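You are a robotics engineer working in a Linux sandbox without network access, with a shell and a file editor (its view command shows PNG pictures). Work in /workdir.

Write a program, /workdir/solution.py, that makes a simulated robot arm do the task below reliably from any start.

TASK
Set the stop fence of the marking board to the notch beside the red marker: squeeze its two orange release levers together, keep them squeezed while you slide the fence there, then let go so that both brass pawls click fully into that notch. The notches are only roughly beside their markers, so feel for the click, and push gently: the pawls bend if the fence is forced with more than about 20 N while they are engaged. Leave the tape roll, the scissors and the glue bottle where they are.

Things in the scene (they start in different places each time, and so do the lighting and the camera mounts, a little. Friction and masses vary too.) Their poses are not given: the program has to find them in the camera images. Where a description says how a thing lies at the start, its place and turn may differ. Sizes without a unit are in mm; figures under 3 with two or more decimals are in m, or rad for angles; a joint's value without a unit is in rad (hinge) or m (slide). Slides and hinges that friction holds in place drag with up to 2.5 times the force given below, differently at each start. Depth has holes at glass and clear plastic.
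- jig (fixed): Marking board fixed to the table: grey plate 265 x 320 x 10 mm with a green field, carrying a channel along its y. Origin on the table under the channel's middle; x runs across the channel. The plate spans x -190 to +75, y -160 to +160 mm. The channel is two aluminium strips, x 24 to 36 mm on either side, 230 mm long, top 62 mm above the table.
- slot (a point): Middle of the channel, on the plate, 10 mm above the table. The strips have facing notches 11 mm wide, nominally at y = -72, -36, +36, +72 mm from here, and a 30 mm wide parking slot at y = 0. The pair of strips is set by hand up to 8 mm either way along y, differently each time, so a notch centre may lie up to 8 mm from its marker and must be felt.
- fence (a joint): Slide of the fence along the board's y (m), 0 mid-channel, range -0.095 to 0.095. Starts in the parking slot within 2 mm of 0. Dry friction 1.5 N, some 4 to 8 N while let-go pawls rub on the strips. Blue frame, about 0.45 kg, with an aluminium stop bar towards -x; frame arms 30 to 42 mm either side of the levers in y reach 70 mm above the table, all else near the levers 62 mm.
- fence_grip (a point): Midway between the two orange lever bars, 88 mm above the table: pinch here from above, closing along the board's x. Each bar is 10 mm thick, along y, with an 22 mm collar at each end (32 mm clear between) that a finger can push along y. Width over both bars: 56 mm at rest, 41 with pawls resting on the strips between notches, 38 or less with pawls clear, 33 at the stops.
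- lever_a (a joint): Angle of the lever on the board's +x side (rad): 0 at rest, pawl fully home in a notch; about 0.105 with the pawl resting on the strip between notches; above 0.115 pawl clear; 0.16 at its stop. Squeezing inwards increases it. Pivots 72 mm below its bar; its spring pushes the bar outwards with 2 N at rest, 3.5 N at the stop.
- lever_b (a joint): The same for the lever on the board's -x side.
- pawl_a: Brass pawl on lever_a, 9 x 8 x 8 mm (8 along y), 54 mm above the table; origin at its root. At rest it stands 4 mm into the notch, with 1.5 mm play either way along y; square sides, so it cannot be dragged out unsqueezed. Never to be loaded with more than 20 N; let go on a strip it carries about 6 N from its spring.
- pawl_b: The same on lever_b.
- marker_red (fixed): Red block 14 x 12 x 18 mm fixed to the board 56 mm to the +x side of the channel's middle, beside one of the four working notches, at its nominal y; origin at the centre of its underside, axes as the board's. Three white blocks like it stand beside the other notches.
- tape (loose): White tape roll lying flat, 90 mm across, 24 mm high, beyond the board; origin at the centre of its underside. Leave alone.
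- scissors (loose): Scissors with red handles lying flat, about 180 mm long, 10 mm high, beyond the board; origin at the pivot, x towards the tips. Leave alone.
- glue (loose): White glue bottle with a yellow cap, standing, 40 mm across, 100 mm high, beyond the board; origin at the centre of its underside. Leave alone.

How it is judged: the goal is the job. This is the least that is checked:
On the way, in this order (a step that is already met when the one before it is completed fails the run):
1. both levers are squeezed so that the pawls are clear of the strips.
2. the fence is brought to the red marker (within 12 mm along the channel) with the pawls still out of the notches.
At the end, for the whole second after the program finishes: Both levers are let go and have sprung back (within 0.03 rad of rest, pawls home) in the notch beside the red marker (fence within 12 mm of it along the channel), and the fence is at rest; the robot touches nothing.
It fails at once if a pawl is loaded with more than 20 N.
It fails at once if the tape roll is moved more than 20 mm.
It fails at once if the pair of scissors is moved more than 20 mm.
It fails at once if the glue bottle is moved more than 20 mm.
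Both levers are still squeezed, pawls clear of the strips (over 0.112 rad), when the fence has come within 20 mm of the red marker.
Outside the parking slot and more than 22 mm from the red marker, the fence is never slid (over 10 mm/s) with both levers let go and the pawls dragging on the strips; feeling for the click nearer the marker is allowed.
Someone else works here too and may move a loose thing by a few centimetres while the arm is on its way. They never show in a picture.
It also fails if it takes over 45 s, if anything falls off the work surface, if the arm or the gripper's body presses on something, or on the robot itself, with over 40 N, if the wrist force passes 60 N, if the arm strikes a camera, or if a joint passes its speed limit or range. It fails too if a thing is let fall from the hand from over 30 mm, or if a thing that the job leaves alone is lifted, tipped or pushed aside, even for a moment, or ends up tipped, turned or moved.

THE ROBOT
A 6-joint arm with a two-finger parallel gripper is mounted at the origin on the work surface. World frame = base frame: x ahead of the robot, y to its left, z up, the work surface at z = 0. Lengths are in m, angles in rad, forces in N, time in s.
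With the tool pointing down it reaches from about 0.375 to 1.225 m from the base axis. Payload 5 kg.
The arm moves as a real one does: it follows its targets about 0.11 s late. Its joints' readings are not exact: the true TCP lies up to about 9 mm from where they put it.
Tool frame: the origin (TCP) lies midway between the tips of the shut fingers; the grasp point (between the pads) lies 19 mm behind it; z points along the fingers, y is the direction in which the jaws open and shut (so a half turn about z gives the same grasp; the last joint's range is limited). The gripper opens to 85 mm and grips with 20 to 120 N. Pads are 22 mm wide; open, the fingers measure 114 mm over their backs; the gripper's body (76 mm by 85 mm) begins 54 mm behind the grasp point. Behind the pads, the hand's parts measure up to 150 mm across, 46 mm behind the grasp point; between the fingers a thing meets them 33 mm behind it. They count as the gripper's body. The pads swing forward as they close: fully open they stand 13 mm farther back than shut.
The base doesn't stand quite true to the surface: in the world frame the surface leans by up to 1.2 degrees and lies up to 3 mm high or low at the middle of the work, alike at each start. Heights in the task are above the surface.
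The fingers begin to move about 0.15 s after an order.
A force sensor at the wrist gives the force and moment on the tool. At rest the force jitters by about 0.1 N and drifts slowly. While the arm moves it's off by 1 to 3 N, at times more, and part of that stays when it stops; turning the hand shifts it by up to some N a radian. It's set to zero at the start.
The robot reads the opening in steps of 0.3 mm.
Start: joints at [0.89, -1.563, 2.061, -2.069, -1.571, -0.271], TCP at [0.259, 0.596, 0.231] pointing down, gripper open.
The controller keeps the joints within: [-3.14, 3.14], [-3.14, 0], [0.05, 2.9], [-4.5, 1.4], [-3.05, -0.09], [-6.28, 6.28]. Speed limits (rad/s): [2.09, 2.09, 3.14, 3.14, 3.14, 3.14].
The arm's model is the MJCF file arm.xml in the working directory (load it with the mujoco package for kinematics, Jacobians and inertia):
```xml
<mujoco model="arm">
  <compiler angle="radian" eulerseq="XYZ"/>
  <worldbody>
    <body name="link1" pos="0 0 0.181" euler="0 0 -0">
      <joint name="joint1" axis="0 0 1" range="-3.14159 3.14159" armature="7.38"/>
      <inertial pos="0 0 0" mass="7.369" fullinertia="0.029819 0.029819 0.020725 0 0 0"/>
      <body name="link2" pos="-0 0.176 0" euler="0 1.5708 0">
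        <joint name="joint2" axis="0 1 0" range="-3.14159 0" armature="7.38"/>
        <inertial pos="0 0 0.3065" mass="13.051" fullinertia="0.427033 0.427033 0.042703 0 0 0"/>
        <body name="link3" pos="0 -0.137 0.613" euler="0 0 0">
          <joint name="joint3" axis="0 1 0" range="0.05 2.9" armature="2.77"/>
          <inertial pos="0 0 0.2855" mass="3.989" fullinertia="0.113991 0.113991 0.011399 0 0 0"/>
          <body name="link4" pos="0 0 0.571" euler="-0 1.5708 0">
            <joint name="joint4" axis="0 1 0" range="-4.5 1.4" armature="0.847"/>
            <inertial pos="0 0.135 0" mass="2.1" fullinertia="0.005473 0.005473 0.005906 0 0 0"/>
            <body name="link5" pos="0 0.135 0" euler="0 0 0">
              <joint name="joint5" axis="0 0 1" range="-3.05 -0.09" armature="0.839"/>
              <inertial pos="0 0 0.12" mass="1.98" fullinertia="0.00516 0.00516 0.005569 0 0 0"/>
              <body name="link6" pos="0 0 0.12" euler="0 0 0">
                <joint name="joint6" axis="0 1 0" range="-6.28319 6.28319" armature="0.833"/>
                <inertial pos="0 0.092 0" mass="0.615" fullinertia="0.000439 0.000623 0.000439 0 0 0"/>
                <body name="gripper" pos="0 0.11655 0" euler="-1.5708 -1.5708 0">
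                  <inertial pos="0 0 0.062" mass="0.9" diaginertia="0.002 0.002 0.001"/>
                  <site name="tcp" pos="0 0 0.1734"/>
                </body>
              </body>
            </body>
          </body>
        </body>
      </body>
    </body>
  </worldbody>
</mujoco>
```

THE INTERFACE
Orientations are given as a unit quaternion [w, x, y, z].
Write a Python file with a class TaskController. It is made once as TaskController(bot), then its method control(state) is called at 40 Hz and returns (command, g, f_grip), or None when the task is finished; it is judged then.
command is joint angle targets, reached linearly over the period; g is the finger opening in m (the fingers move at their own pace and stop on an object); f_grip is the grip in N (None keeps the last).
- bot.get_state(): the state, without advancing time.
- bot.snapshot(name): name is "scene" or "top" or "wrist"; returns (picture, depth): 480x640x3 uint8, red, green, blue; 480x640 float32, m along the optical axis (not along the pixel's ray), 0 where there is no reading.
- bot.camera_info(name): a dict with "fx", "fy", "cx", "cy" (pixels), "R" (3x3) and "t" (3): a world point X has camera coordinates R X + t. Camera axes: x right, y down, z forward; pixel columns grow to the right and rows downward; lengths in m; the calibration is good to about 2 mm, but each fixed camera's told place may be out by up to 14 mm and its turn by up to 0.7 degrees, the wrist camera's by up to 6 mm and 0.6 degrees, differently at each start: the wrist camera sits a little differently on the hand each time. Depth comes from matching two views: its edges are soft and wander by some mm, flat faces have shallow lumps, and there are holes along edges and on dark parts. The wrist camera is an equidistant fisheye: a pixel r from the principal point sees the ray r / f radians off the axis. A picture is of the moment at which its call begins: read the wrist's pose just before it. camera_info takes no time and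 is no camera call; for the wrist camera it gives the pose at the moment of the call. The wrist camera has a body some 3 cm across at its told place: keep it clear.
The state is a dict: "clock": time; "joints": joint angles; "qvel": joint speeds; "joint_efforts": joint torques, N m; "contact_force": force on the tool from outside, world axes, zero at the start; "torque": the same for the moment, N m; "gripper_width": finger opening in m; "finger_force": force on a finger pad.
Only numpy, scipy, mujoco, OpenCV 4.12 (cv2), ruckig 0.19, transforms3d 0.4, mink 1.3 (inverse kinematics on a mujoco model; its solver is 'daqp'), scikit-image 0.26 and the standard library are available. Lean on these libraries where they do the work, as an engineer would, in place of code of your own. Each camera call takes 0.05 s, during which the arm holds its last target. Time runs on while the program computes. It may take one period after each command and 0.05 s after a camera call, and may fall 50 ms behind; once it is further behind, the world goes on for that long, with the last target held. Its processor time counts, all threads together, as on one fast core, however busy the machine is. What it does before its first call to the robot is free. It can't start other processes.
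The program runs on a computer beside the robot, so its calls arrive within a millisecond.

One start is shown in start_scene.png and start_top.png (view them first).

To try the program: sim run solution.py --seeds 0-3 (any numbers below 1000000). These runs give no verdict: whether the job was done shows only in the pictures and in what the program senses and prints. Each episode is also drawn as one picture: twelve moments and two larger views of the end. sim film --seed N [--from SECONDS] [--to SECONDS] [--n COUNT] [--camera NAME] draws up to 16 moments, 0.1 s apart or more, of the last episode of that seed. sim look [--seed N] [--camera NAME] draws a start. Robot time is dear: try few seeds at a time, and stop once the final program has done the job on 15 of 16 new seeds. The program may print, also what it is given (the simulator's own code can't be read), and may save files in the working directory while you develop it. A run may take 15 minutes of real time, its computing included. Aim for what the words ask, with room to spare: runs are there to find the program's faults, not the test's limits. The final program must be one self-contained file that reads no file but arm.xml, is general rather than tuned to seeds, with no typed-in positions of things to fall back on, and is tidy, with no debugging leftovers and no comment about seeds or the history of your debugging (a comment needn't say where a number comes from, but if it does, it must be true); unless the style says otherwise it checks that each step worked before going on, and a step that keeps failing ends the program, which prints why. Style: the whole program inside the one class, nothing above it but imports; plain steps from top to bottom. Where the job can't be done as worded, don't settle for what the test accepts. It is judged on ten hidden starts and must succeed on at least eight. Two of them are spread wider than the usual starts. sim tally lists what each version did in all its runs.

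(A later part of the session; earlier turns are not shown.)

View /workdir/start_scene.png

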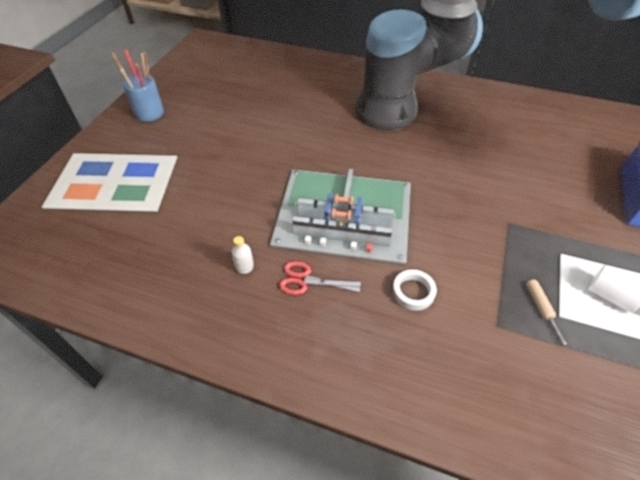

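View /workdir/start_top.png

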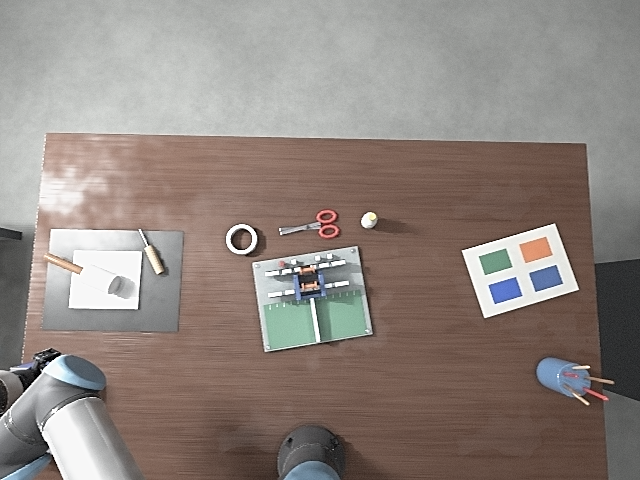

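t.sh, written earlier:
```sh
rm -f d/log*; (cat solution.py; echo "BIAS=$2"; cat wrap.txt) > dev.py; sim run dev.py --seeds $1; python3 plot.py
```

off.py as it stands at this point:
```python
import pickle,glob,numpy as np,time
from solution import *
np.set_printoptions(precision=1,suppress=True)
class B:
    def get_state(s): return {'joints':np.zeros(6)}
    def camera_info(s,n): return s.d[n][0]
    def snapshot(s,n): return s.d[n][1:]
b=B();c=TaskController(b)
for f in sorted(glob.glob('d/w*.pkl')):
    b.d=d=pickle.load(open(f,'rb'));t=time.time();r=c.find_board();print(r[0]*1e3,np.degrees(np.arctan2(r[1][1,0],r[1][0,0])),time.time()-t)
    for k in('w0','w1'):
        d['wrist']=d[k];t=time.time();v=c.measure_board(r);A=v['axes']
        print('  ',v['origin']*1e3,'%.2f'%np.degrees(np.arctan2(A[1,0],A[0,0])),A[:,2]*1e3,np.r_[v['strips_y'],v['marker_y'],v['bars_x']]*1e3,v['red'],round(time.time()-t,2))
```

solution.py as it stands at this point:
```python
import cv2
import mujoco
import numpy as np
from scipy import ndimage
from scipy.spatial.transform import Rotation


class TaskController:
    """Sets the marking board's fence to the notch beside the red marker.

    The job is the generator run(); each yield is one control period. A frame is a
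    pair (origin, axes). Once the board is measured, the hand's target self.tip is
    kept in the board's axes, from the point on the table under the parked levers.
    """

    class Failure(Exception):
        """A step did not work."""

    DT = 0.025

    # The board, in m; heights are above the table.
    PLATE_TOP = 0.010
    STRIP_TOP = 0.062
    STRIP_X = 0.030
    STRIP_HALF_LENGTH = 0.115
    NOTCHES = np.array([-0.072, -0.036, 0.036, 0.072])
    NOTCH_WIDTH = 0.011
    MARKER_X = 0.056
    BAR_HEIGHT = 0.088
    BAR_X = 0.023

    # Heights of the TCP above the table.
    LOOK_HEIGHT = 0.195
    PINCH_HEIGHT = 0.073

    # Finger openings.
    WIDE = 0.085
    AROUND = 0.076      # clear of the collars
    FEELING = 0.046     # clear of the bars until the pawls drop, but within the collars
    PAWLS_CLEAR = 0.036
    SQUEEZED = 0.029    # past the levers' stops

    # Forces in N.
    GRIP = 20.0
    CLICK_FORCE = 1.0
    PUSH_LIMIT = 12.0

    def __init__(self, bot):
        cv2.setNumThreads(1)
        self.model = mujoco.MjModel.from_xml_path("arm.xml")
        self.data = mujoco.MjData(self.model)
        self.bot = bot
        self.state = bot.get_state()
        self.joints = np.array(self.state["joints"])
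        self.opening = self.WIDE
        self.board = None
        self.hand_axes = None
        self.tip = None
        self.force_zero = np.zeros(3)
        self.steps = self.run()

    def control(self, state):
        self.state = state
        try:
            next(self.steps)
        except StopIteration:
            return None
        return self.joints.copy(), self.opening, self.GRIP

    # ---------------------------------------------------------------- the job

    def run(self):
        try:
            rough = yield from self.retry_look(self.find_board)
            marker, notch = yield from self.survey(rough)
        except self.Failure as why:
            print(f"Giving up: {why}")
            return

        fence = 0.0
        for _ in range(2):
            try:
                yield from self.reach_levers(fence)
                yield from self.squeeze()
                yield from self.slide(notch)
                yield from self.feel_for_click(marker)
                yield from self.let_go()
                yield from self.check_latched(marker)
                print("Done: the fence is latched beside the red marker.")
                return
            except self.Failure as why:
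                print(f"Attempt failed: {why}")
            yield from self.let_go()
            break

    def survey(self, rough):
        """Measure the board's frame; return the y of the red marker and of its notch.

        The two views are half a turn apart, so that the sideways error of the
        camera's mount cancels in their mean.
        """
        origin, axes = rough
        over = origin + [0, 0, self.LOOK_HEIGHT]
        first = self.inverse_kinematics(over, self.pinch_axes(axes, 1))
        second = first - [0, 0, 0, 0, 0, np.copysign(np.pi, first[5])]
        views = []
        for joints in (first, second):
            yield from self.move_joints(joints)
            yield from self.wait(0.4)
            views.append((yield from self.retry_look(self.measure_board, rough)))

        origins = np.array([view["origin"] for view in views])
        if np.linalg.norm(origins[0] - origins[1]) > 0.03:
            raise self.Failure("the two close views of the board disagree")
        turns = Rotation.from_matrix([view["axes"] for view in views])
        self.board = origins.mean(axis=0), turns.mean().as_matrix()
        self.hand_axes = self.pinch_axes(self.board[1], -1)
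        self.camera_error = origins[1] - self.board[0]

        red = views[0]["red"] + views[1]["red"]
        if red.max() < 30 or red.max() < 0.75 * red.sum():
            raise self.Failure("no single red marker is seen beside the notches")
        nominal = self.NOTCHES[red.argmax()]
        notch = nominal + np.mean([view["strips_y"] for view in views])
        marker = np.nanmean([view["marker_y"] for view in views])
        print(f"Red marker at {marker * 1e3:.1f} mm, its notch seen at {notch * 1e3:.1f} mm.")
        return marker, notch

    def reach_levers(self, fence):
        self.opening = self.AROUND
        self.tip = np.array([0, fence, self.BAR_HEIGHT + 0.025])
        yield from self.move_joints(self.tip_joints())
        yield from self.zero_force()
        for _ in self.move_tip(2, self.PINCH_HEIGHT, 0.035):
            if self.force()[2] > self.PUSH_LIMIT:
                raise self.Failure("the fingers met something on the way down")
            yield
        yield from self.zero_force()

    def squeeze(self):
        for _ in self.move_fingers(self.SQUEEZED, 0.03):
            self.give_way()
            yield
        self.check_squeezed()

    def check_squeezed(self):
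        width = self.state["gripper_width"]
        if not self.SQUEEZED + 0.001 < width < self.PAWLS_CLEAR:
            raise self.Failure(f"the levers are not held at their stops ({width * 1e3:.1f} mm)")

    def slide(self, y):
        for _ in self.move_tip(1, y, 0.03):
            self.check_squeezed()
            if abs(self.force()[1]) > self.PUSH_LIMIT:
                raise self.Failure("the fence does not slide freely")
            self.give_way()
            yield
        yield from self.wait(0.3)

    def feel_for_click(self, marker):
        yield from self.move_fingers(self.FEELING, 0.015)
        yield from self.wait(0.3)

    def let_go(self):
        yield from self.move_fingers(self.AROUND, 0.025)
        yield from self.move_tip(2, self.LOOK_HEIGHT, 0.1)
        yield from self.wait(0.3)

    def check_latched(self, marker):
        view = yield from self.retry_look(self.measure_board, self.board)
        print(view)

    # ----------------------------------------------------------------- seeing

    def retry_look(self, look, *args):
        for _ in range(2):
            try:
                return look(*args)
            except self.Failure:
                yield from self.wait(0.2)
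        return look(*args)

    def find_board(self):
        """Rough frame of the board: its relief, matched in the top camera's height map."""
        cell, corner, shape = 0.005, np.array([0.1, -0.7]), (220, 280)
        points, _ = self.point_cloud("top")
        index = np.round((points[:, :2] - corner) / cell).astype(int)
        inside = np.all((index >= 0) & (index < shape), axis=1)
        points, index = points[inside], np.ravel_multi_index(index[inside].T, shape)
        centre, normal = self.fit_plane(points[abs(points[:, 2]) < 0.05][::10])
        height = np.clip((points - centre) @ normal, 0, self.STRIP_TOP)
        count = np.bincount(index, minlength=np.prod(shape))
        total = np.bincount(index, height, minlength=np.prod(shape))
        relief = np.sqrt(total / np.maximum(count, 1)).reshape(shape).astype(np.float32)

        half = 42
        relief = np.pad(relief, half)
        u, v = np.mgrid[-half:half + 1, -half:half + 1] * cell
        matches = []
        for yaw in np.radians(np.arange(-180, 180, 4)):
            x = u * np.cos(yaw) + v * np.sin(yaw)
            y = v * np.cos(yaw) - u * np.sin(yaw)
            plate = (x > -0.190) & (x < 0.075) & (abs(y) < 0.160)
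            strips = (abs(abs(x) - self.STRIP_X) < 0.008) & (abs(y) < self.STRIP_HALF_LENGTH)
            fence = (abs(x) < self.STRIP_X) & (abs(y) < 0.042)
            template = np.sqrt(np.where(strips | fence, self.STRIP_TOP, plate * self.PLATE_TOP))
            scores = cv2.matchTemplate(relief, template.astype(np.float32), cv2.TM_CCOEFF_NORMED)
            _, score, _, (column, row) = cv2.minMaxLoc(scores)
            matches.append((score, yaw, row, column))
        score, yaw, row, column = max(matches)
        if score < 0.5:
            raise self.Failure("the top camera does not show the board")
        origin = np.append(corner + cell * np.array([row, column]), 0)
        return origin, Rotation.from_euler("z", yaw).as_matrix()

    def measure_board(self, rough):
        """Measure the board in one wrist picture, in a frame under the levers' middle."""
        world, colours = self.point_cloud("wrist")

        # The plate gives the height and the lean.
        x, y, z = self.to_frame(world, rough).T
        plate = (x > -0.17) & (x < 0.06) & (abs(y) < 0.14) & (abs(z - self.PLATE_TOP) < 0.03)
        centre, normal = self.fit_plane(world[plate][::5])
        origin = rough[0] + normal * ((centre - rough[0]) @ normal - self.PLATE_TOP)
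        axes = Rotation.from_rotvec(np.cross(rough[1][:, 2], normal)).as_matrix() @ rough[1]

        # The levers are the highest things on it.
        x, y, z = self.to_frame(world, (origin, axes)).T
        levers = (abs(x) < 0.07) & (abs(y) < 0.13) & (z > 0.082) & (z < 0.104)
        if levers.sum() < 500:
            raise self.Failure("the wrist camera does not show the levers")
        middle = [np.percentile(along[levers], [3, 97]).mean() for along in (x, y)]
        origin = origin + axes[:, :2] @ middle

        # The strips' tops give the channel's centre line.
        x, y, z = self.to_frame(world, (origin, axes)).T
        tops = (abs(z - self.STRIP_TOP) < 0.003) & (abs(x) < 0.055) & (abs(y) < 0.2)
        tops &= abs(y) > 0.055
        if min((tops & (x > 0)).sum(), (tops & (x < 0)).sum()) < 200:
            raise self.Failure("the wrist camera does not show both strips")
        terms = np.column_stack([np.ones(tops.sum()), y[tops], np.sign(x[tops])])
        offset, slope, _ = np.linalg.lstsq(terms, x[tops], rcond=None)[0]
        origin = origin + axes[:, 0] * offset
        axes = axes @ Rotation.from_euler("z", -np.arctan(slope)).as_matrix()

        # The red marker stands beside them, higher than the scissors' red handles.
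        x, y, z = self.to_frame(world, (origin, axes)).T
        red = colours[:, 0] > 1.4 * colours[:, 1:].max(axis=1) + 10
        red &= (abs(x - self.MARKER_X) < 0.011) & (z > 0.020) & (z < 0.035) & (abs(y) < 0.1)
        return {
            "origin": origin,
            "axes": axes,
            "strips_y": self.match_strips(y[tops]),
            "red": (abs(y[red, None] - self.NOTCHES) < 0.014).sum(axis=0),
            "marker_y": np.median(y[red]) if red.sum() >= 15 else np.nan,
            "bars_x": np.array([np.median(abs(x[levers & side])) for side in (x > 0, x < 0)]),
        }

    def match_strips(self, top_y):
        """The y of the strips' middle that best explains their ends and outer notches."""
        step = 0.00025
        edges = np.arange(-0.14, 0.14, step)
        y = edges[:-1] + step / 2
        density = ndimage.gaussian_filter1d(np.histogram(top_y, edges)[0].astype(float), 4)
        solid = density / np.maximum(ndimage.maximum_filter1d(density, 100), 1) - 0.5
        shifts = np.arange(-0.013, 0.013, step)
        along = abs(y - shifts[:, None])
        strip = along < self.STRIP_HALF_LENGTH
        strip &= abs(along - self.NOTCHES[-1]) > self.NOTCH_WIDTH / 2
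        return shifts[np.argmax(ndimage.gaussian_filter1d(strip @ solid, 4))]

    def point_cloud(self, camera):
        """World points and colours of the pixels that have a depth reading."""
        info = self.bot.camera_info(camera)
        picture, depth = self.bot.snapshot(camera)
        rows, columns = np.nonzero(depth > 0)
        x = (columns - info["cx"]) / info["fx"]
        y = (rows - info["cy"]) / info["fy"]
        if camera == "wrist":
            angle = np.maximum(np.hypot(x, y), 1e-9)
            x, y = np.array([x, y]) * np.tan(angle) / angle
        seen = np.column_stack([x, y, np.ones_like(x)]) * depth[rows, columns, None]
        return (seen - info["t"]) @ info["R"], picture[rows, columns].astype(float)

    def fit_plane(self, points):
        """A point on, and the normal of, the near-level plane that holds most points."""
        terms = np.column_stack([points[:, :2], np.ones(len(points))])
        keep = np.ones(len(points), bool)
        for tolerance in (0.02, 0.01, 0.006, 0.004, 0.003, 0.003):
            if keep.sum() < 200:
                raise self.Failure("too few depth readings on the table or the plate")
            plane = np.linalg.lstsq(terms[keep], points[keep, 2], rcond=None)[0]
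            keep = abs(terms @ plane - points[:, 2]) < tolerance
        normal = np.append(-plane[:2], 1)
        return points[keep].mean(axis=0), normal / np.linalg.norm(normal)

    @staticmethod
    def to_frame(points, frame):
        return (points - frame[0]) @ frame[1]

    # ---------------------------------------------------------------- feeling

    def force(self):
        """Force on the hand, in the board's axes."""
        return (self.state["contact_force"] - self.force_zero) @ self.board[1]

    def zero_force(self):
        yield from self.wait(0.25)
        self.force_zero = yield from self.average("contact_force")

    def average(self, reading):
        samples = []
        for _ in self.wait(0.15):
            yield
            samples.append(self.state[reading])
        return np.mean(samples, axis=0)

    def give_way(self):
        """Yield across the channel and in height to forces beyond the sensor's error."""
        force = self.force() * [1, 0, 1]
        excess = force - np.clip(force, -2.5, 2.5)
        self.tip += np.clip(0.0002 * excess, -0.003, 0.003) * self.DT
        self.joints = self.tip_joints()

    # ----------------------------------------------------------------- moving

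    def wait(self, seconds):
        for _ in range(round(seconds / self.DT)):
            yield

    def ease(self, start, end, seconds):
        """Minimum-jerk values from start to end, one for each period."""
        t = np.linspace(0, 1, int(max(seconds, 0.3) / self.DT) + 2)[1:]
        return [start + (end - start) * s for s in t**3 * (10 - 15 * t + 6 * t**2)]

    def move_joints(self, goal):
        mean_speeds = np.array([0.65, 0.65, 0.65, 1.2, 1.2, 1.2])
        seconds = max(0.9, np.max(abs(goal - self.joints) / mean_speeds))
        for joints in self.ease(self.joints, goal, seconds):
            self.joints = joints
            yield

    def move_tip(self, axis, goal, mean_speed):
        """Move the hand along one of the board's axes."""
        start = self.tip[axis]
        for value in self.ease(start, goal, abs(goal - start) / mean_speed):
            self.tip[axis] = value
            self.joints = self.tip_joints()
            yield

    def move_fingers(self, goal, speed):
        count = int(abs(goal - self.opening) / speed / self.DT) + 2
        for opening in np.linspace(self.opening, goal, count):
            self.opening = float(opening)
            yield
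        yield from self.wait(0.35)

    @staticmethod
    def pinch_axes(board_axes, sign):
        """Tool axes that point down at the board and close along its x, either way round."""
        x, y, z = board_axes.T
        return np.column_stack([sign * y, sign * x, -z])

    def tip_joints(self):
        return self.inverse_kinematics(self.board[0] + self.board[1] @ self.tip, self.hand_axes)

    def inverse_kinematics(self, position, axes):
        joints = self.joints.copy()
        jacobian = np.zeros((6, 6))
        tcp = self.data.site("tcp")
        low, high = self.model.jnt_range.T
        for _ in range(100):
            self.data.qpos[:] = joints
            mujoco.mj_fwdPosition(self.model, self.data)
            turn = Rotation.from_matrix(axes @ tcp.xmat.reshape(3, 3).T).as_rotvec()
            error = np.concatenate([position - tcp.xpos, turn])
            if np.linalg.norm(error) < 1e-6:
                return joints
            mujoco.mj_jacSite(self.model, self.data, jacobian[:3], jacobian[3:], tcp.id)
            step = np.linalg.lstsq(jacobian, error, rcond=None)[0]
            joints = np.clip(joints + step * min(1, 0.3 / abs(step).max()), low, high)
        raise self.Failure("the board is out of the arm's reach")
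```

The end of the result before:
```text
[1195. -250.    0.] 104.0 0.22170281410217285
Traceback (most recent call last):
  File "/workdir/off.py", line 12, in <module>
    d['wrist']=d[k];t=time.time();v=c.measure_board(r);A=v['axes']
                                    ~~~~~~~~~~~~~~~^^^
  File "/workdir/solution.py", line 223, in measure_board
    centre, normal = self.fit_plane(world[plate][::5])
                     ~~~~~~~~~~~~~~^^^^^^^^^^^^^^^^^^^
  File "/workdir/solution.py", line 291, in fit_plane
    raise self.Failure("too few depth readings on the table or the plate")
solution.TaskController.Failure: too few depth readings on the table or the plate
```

```bash
cd /workdir; python3 - <<'E'
s=open('solution.py').read()
s=s.replace("""        half = 42
""","""        half = 42
        raised = (ndimage.uniform_filter(relief, 15) > np.sqrt(self.PLATE_TOP)).astype(np.uint8)
""").replace("cv2.minMaxLoc(scores)","cv2.minMaxLoc(scores, raised)")
open('solution.py','w').write(s)
E
sed 's/        if score < 0.5:/        print(score,max(m for m in matches if abs(m[1]-yaw)>1)[:2])\n&/' solution.py > sdbg.py; sed 's/from solution/from sdbg/' off.py | python3 -
```

```text
0.884402871131897 (0.6870264410972595, np.float64(2.792526803190927))
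[540. -20.   0.] -19.999999999999996 0.22686266899108887
   [522.  -20.9  -0.7] -19.52 [ 38.2   1.6 999.3] [  5.3 -35.8  22.6  22.7] [  0 243   0   0] 0.05
   [525.  -15.4  -1. ] -19.39 [ 19.9   1.1 999.8] [  4.8 -37.8  22.5  23. ] [  0 240   0   0] 0.05
0.8225864768028259 (0.674295961856842, np.float64(-3.07177948351002))
[560. -20.   0.] 4.0 0.21126604080200195
   [546.9  -3.4   0.1] 3.15 [ 33.5   7.9 999.4] [-2.2 34.3 22.3 22.6] [  0   0 255   0] 0.06
   [549.8  -5.    0.2] 3.21 [ 24.2  -1.2 999.7] [-2.  33.4 22.1 22.8] [  0   0 208   0] 0.05
0.8643149733543396 (0.6844378709793091, np.float64(2.8623399732707004))
[575.  40.   0.] -15.999999999999996 0.20466852188110352
   [555.3  39.   -4.8] -16.85 [ 25.6   5.2 999.7] [ 2.3 70.5 23.  22.5] [  0   0   0 241] 0.05
   [555.4  46.9  -4.6] -16.78 [ 34.2   0.  999.4] [ 2.3 68.6 22.3 22.8] [  0   0   0 216] 0.05
0.813133716583252 (0.6568873524665833, np.float64(-2.8623399732707004))
[635. 130.   0.] 15.999999999999996 0.20180034637451172
   [632.6 110.2  -3.5] 17.97 [ 30.   14.2 999.4] [-1.2 71.8 22.8 22.4] [  0   0   0 238] 0.05
   [641.2 116.6  -3.7] 17.95 [ 28.    4.5 999.6] [-0.5 71.1 22.1 22.8] [  0   0   0 235] 0.05
```

```bash
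cd /workdir; bash t.sh 0-2 0
```

View /workdir/v.png

```text
seed 0: ran (18.22 s, 0.24 s of it while the program computed)
  peaks (forces smoothed over 0.04 s; joint_speed as a share of its limit): {'wrist_N': 21.37, 'joint_speed': 0.71}
  printed:
    view [522.0, -21.0, -0.7, 5.5, -35.8, 22.5, 22.8] [  0 226   0   0]
    view [525.1, -15.3, -1.0, 4.5, -37.9, 22.3, 22.8] [  0 238   0   0]
    Red marker at -36.8 mm, its notch seen at -31.0 mm.
    view [515.0, -44.3, -0.6, 12.8, -7.5, 22.4, 23.2] [0 0 0 0]
    {'origin': array([ 0.51500491, -0.04426685, -0.00062692]), 'axes': array([[ 9.42889420e-01,  3.32573413e-01,  1.88272658e-02],
           [-3.32648667e-01,  9.43050374e-01,  9.25642761e-04],
           [-1.74472159e-02, -7.13564365e-03,  9.99822323e-01]]), 'strips_y': np.float64(0.012750000000000023), 'red': array([0, 0, 0, 0]), 'marker_y': np.float64(-0.007489773740876027), 'bars_x': array([0.02243045, 0.02316067])}
    Done: the fence is latched beside the red marker.
seed 1: ran (19.04 s, 0.19 s of it while the program computed)
  peaks (forces smoothed over 0.04 s; joint_speed as a share of its limit): {'wrist_N': 14.06, 'joint_speed': 0.71}
  printed:
    view [632.7, 110.1, -3.5, -1.0, 72.1, 22.8, 22.6] [  0   0   0 217]
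    view [641.5, 116.7, -3.7, -0.7, 70.7, 21.9, 23.2] [  0   0   0 234]
    Red marker at 71.4 mm, its notch seen at 71.1 mm.
    view [619.3, 184.6, -3.7, -13.0, -0.2, 22.0, 23.1] [0 0 0 0]
    {'origin': array([ 0.61926065,  0.18458874, -0.00373953]), 'axes': array([[ 0.95085906, -0.30836749,  0.0278666 ],
           [ 0.30836805,  0.95125702,  0.00438481],
           [-0.02786044,  0.00442383,  0.99960203]]), 'strips_y': np.float64(-0.013), 'red': array([0, 0, 0, 0]), 'marker_y': np.float64(-0.000219629921595835), 'bars_x': array([0.02204751, 0.02310808])}
    Done: the fence is latched beside the red marker.
seed 2: ran (19.45 s, 0.25 s of it while the program computed)
  peaks (forces smoothed over 0.04 s; joint_speed as a share of its limit): {'wrist_N': 20.41, 'joint_speed': 0.71}
  printed:
    view [555.5, 39.1, -4.8, 2.0, 70.3, 22.9, 22.7] [  0   0   0 230]
    view [555.3, 46.9, -4.6, 2.3, 68.6, 22.5, 22.8] [  0   0   0 209]
    Red marker at 69.4 mm, its notch seen at 74.1 mm.
    view [576.2, 117.6, -5.4, -13.0, -5.4, 22.3, 23.1] [0 0 0 0]
    {'origin': array([ 0.57619559,  0.11762146, -0.00543092]), 'axes': array([[ 0.95687295,  0.28860003,  0.03322914],
           [-0.28881622,  0.95738287,  0.00179688],
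           [-0.03129443, -0.0113165 ,  0.99944614]]), 'strips_y': np.float64(-0.013), 'red': array([0, 0, 0, 0]), 'marker_y': np.float64(-0.005384683353393158), 'bars_x': array([0.02233299, 0.02308347])}
    Done: the fence is latched beside the red marker.
seed 0 drawn, picture: /workdir/pics/film_11_0.png
seed 1 drawn, picture: /workdir/pics/film_11_1.png
seed 2 drawn, picture: /workdir/pics/film_11_2.png
3 run
```

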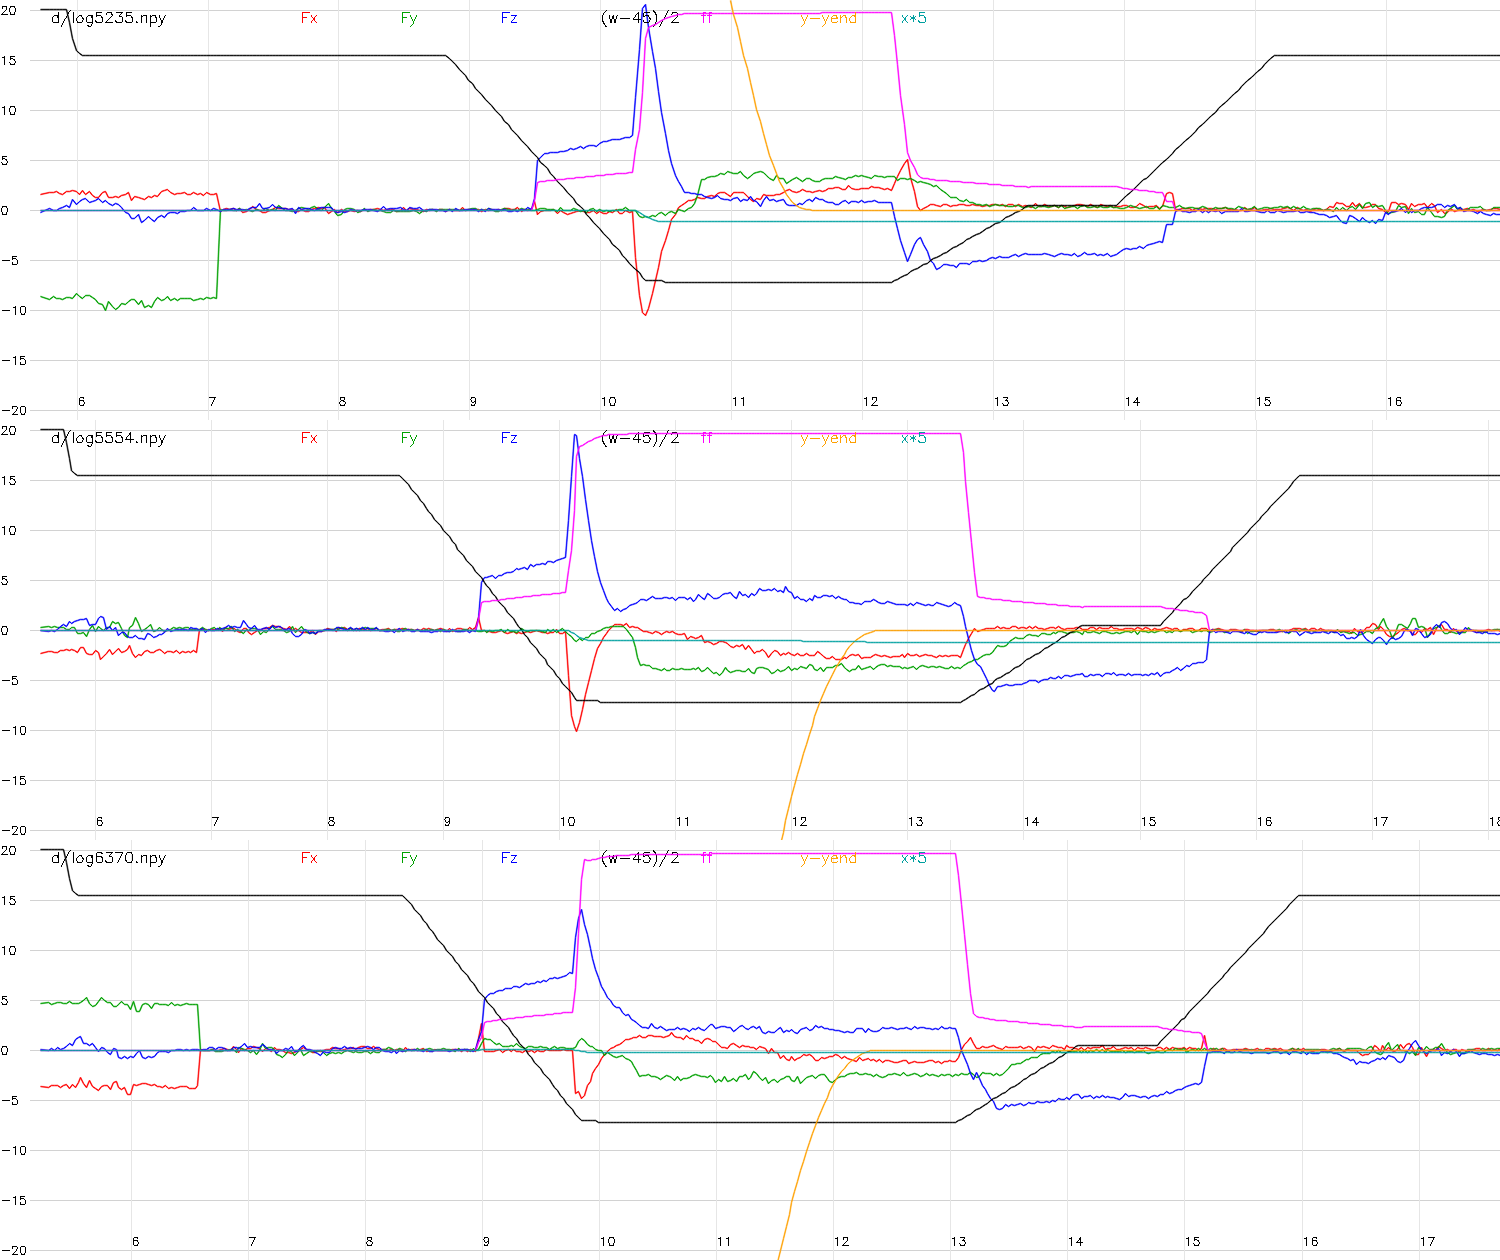

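```bash
cd /workdir; python3 - <<'E'
s=open('solution.py').read()
def between(a,b,new):
    global s
    i=s.index(a);j=s.index(b,i);s=s[:i]+new+s[j:]
def rep(a,b):
    global s
    assert s.count(a)==1,a
    s=s.replace(a,b)
between("    def run(self):","    def survey",'''    def run(self):
        try:
            rough = yield from self.retry_look(self.find_board)
            marker, notch = yield from self.survey(rough)
            fence = 0.0
            for tries_left in (1, 0):
                try:
                    yield from self.reach_levers(fence)
                    yield from self.squeeze()
                    yield from self.slide(notch)
                    yield from self.feel_for_notch(marker, notch)
                    yield from self.let_go()
                    yield from self.retry_look(self.check_latched)
                    print("Done: the fence is latched beside the red marker.")
                    return
                except self.Failure as why:
                    yield from self.let_go()
                    if not tries_left or self.state["clock"] > self.LAST_RESTART:
                        raise
                    print(f"Trying again: {why}.")
                    fence = yield from self.retry_look(self.find_fence)
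        except self.Failure as why:
            print(f"Giving up: {why}.")

''')
between("    def squeeze(self):","    # ----------------------------------------------------------------- seeing",'''    def squeeze(self):
        """Close on the levers, meeting their stops slowly."""
        for phase in (self.move_fingers(self.PAWLS_CLEAR, 0.035),
                      self.move_fingers(self.SQUEEZED, 0.009),
                      self.wait(0.35)):
            for _ in phase:
                self.give_way()
                yield
        self.check_squeezed()

    def check_squeezed(self):
        if self.state["gripper_width"] > self.PAWLS_CLEAR:
            raise self.Failure("the levers are not squeezed far enough to clear the pawls")
        if self.state["finger_force"] < self.SPRING_FORCE:
            raise self.Failure("the levers are not between the fingers")

    def slide(self, y):
        for phase in (self.move_tip(1, y, 0.03), self.wait(0.15)):
            for _ in phase:
                self.check_squeezed()
                if abs(self.force()[1]) > self.PUSH_LIMIT:
                    raise self.Failure("the fence does not slide freely")
                self.give_way()
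                yield

    def feel_for_notch(self, marker, notch):
        """Feel for the click where the notch was seen, then ever farther to either side.

        The steps are shorter than the pawls' play, and the fence moves only while
        squeezed, so it is never pushed against an engaged pawl.
        """
        if (yield from self.clicks()):
            return
        places = notch + 0.002 * np.outer(np.arange(1, 10), [1, -1]).ravel()
        for y in places[abs(places - marker) < self.BESIDE_MARKER]:
            if self.state["clock"] > self.LAST_PROBE:
                break
            yield from self.squeeze()
            yield from self.slide(y)
            if (yield from self.clicks()):
                return
        raise self.Failure("no click is felt beside the red marker")

    def clicks(self):
        """Ease the squeeze: only over a notch do both levers follow the pads outwards."""
        yield from self.move_fingers(self.FEELING, 0.025)
        yield from self.wait(0.3)
        pressure = yield from self.average("finger_force")
        clicked = pressure > self.SPRING_FORCE
        print(f"{'Click' if clicked else 'No click'} at {self.tip[1] * 1e3:.1f} mm "
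              f"({pressure:.1f} N on the pads).")
        return clicked

    def let_go(self):
        yield from self.wait(0.2)
        yield from self.move_fingers(self.AROUND, 0.025)
        yield from self.wait(0.35)
        yield from self.move_tip(2, self.LOOK_HEIGHT, 0.1)
        yield from self.wait(0.4)

    def check_latched(self):
        view = self.measure_board(self.board)
        if view["bars_x"].min() < self.BAR_X - 0.0022:
            raise self.Failure("a lever has not sprung back")
        if not abs(view["marker_y"]) < self.BESIDE_MARKER:
            raise self.Failure("the fence is not seen beside the red marker")
        print(f"Bars seen {np.round(view['bars_x'] * 1e3, 1)} mm from the centre line, "
              f"{abs(view['marker_y']) * 1e3:.1f} mm along from the marker.")

    def find_fence(self):
        view = self.measure_board(self.board)
        return self.to_frame(view["origin"] - self.camera_error, self.board)[1]

''')
rep("""            self.opening = float(opening)
            yield
        yield from self.wait(0.35)
""","""            self.opening = float(opening)
            yield
""")
rep("    CLICK_FORCE = 1.0\n    PUSH_LIMIT = 12.0\n","""    SPRING_FORCE = 1.6  # the pads' reading is above this when both levers press on them
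    PUSH_LIMIT = 12.0

    # Latest times in s at which these can start and still end within the time limit.
    LAST_RESTART = 29.0
    LAST_PROBE = 37.0
""")
rep("    PAWLS_CLEAR = 0.036\n    SQUEEZED = 0.029 ","    PAWLS_CLEAR = 0.035\n    SQUEEZED = 0.031 ")
rep("    BAR_X = 0.023\n","    BAR_X = 0.023\n    BESIDE_MARKER = 0.012\n")
rep("        self.hand_axes = None\n","        self.camera_error = None\n        self.hand_axes = None\n")
between("        # The levers are the highest","        middle = [",'''        # The orange levers are the highest things on it.
        x, y, z = self.to_frame(world, (origin, axes)).T
        high = (z > 0.082) & (z < 0.104)
        orange = high & (abs(x) < 0.08) & (abs(y) < 0.13)
        orange &= (colours[:, 0] > 1.15 * colours[:, 1]) & (colours[:, 0] > 1.3 * colours[:, 2])
        if orange.sum() < 200:
            raise self.Failure("the wrist camera does not show the levers")
        levers = high & (abs(x - x[orange].mean()) < 0.06) & (abs(y - y[orange].mean()) < 0.04)
''')
rep("        self.hand_axes = self.pinch_axes(self.board[1], -1)\n","        self.hand_axes = self.pinch_axes(self.board[1], -1)\n")
open('solution.py','w').write(s)
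E
python3 off.py | head -3; bash t.sh 4-5 0.0045; mv v.png v1.png; bash t.sh 6-7 -0.0016;  python3 -c "
import cv2,numpy as np;cv2.imwrite('v.png',np.vstack([cv2.imread('v1.png'),cv2.imread('v.png')]))"
```

View /workdir/v.png

```text
[540. -20.   0.] -19.999999999999996 0.21877527236938477
   [522.  -20.9  -0.7] -19.52 [ 38.2   1.6 999.3] [  5.3 -35.9  22.6  22.6] [  0 243   0   0] 0.05
   [525.  -15.4  -1. ] -19.39 [ 19.9   1.1 999.8] [  4.8 -37.8  22.5  23. ] [  0 240   0   0] 0.05
seed 4: ran (29.7 s, 0.2 s of it while the program computed)
  peaks (forces smoothed over 0.04 s; joint_speed as a share of its limit): {'wrist_N': 10.25, 'joint_speed': 0.71}
  printed:
    view [660.3, -66.9, -9.3, -2.0, -70.5, 22.7, 22.9] [216   0   0   0]
    view [661.9, -69.2, -9.3, -2.0, -71.7, 22.1, 23.2] [227   0   0   0]
    Red marker at -71.1 mm, its notch seen at -74.0 mm.
    No click at -69.5 mm (0.0 N on the pads).
    No click at -67.5 mm (0.0 N on the pads).
    No click at -71.5 mm (0.0 N on the pads).
    No click at -65.5 mm (0.0 N on the pads).
    Click at -73.5 mm (2.4 N on the pads).
    view [641.2, -139.6, -8.3, 10.3, 1.6, 21.8, 23.3] [0 0 0 0]
    Bars seen [21.8 23.3] mm from the centre line, 1.6 mm along from the marker.
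    Done: the fence is latched beside the red marker.
seed 5: ran (24.11 s, 0.21 s of it while the program computed)
  peaks (forces smoothed over 0.04 s; joint_speed as a share of its limit): {'wrist_N': 12.15, 'joint_speed': 0.71}
  printed:
    view [655.5, 4.9, -7.2, -1.0, -69.9, 22.4, 22.7] [214   0   0   0]
    view [652.0, -4.9, -7.2, -0.5, -70.3, 22.3, 23.0] [223   0   0   0]
    Red marker at -70.1 mm, its notch seen at -72.7 mm.
    No click at -68.2 mm (0.0 N on the pads).
    No click at -66.2 mm (0.0 N on the pads).
    Click at -70.2 mm (2.2 N on the pads).
    view [642.8, -74.6, -6.4, 8.8, -0.8, 21.1, 24.4] [0 0 0 0]
    Bars seen [21.1 24.4] mm from the centre line, 0.8 mm along from the marker.
    Done: the fence is latched beside the red marker.
seed 4 drawn, picture: /workdir/pics/film_13_4.png
seed 5 drawn, picture: /workdir/pics/film_13_5.png
2 run
seed 6: ran (20.25 s, 0.2 s of it while the program computed)
  peaks (forces smoothed over 0.04 s; joint_speed as a share of its limit): {'wrist_N': 10.71, 'joint_speed': 0.71}
  printed:
    view [634.3, 67.0, -1.3, 0.5, -36.3, 22.7, 22.7] [  0 236   0   0]
    view [633.6, 67.5, -1.3, 0.5, -38.1, 22.3, 23.3] [  0 245   0   0]
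    Red marker at -37.2 mm, its notch seen at -35.5 mm.
    No click at -37.1 mm (0.0 N on the pads).
    Click at -35.1 mm (2.3 N on the pads).
    view [630.8, 32.5, -0.9, 12.8, -2.6, 22.2, 23.2] [0 0 0 0]
    Bars seen [22.2 23.2] mm from the centre line, 2.6 mm along from the marker.
    Done: the fence is latched beside the red marker.
seed 7: ran (17.46 s, 0.23 s of it while the program computed)
  peaks (forces smoothed over 0.04 s; joint_speed as a share of its limit): {'wrist_N': 10.6, 'joint_speed': 0.71}
  printed:
    view [595.5, 139.7, -3.5, 4.5, 35.0, 22.4, 22.8] [  0   0 236   0]
    view [599.6, 140.5, -3.5, 4.5, 33.7, 22.1, 23.1] [  0   0 229   0]
    Red marker at 34.3 mm, its notch seen at 40.5 mm.
    Click at 38.9 mm (2.2 N on the pads).
    view [606.8, 178.4, -3.8, -13.0, -5.2, 22.4, 22.9] [0 0 0 0]
    Bars seen [22.4 22.9] mm from the centre line, 5.2 mm along from the marker.
    Done: the fence is latched beside the red marker.
seed 6 drawn, picture: /workdir/pics/film_15_6.png
seed 7 drawn, picture: /workdir/pics/film_15_7.png
2 run
```

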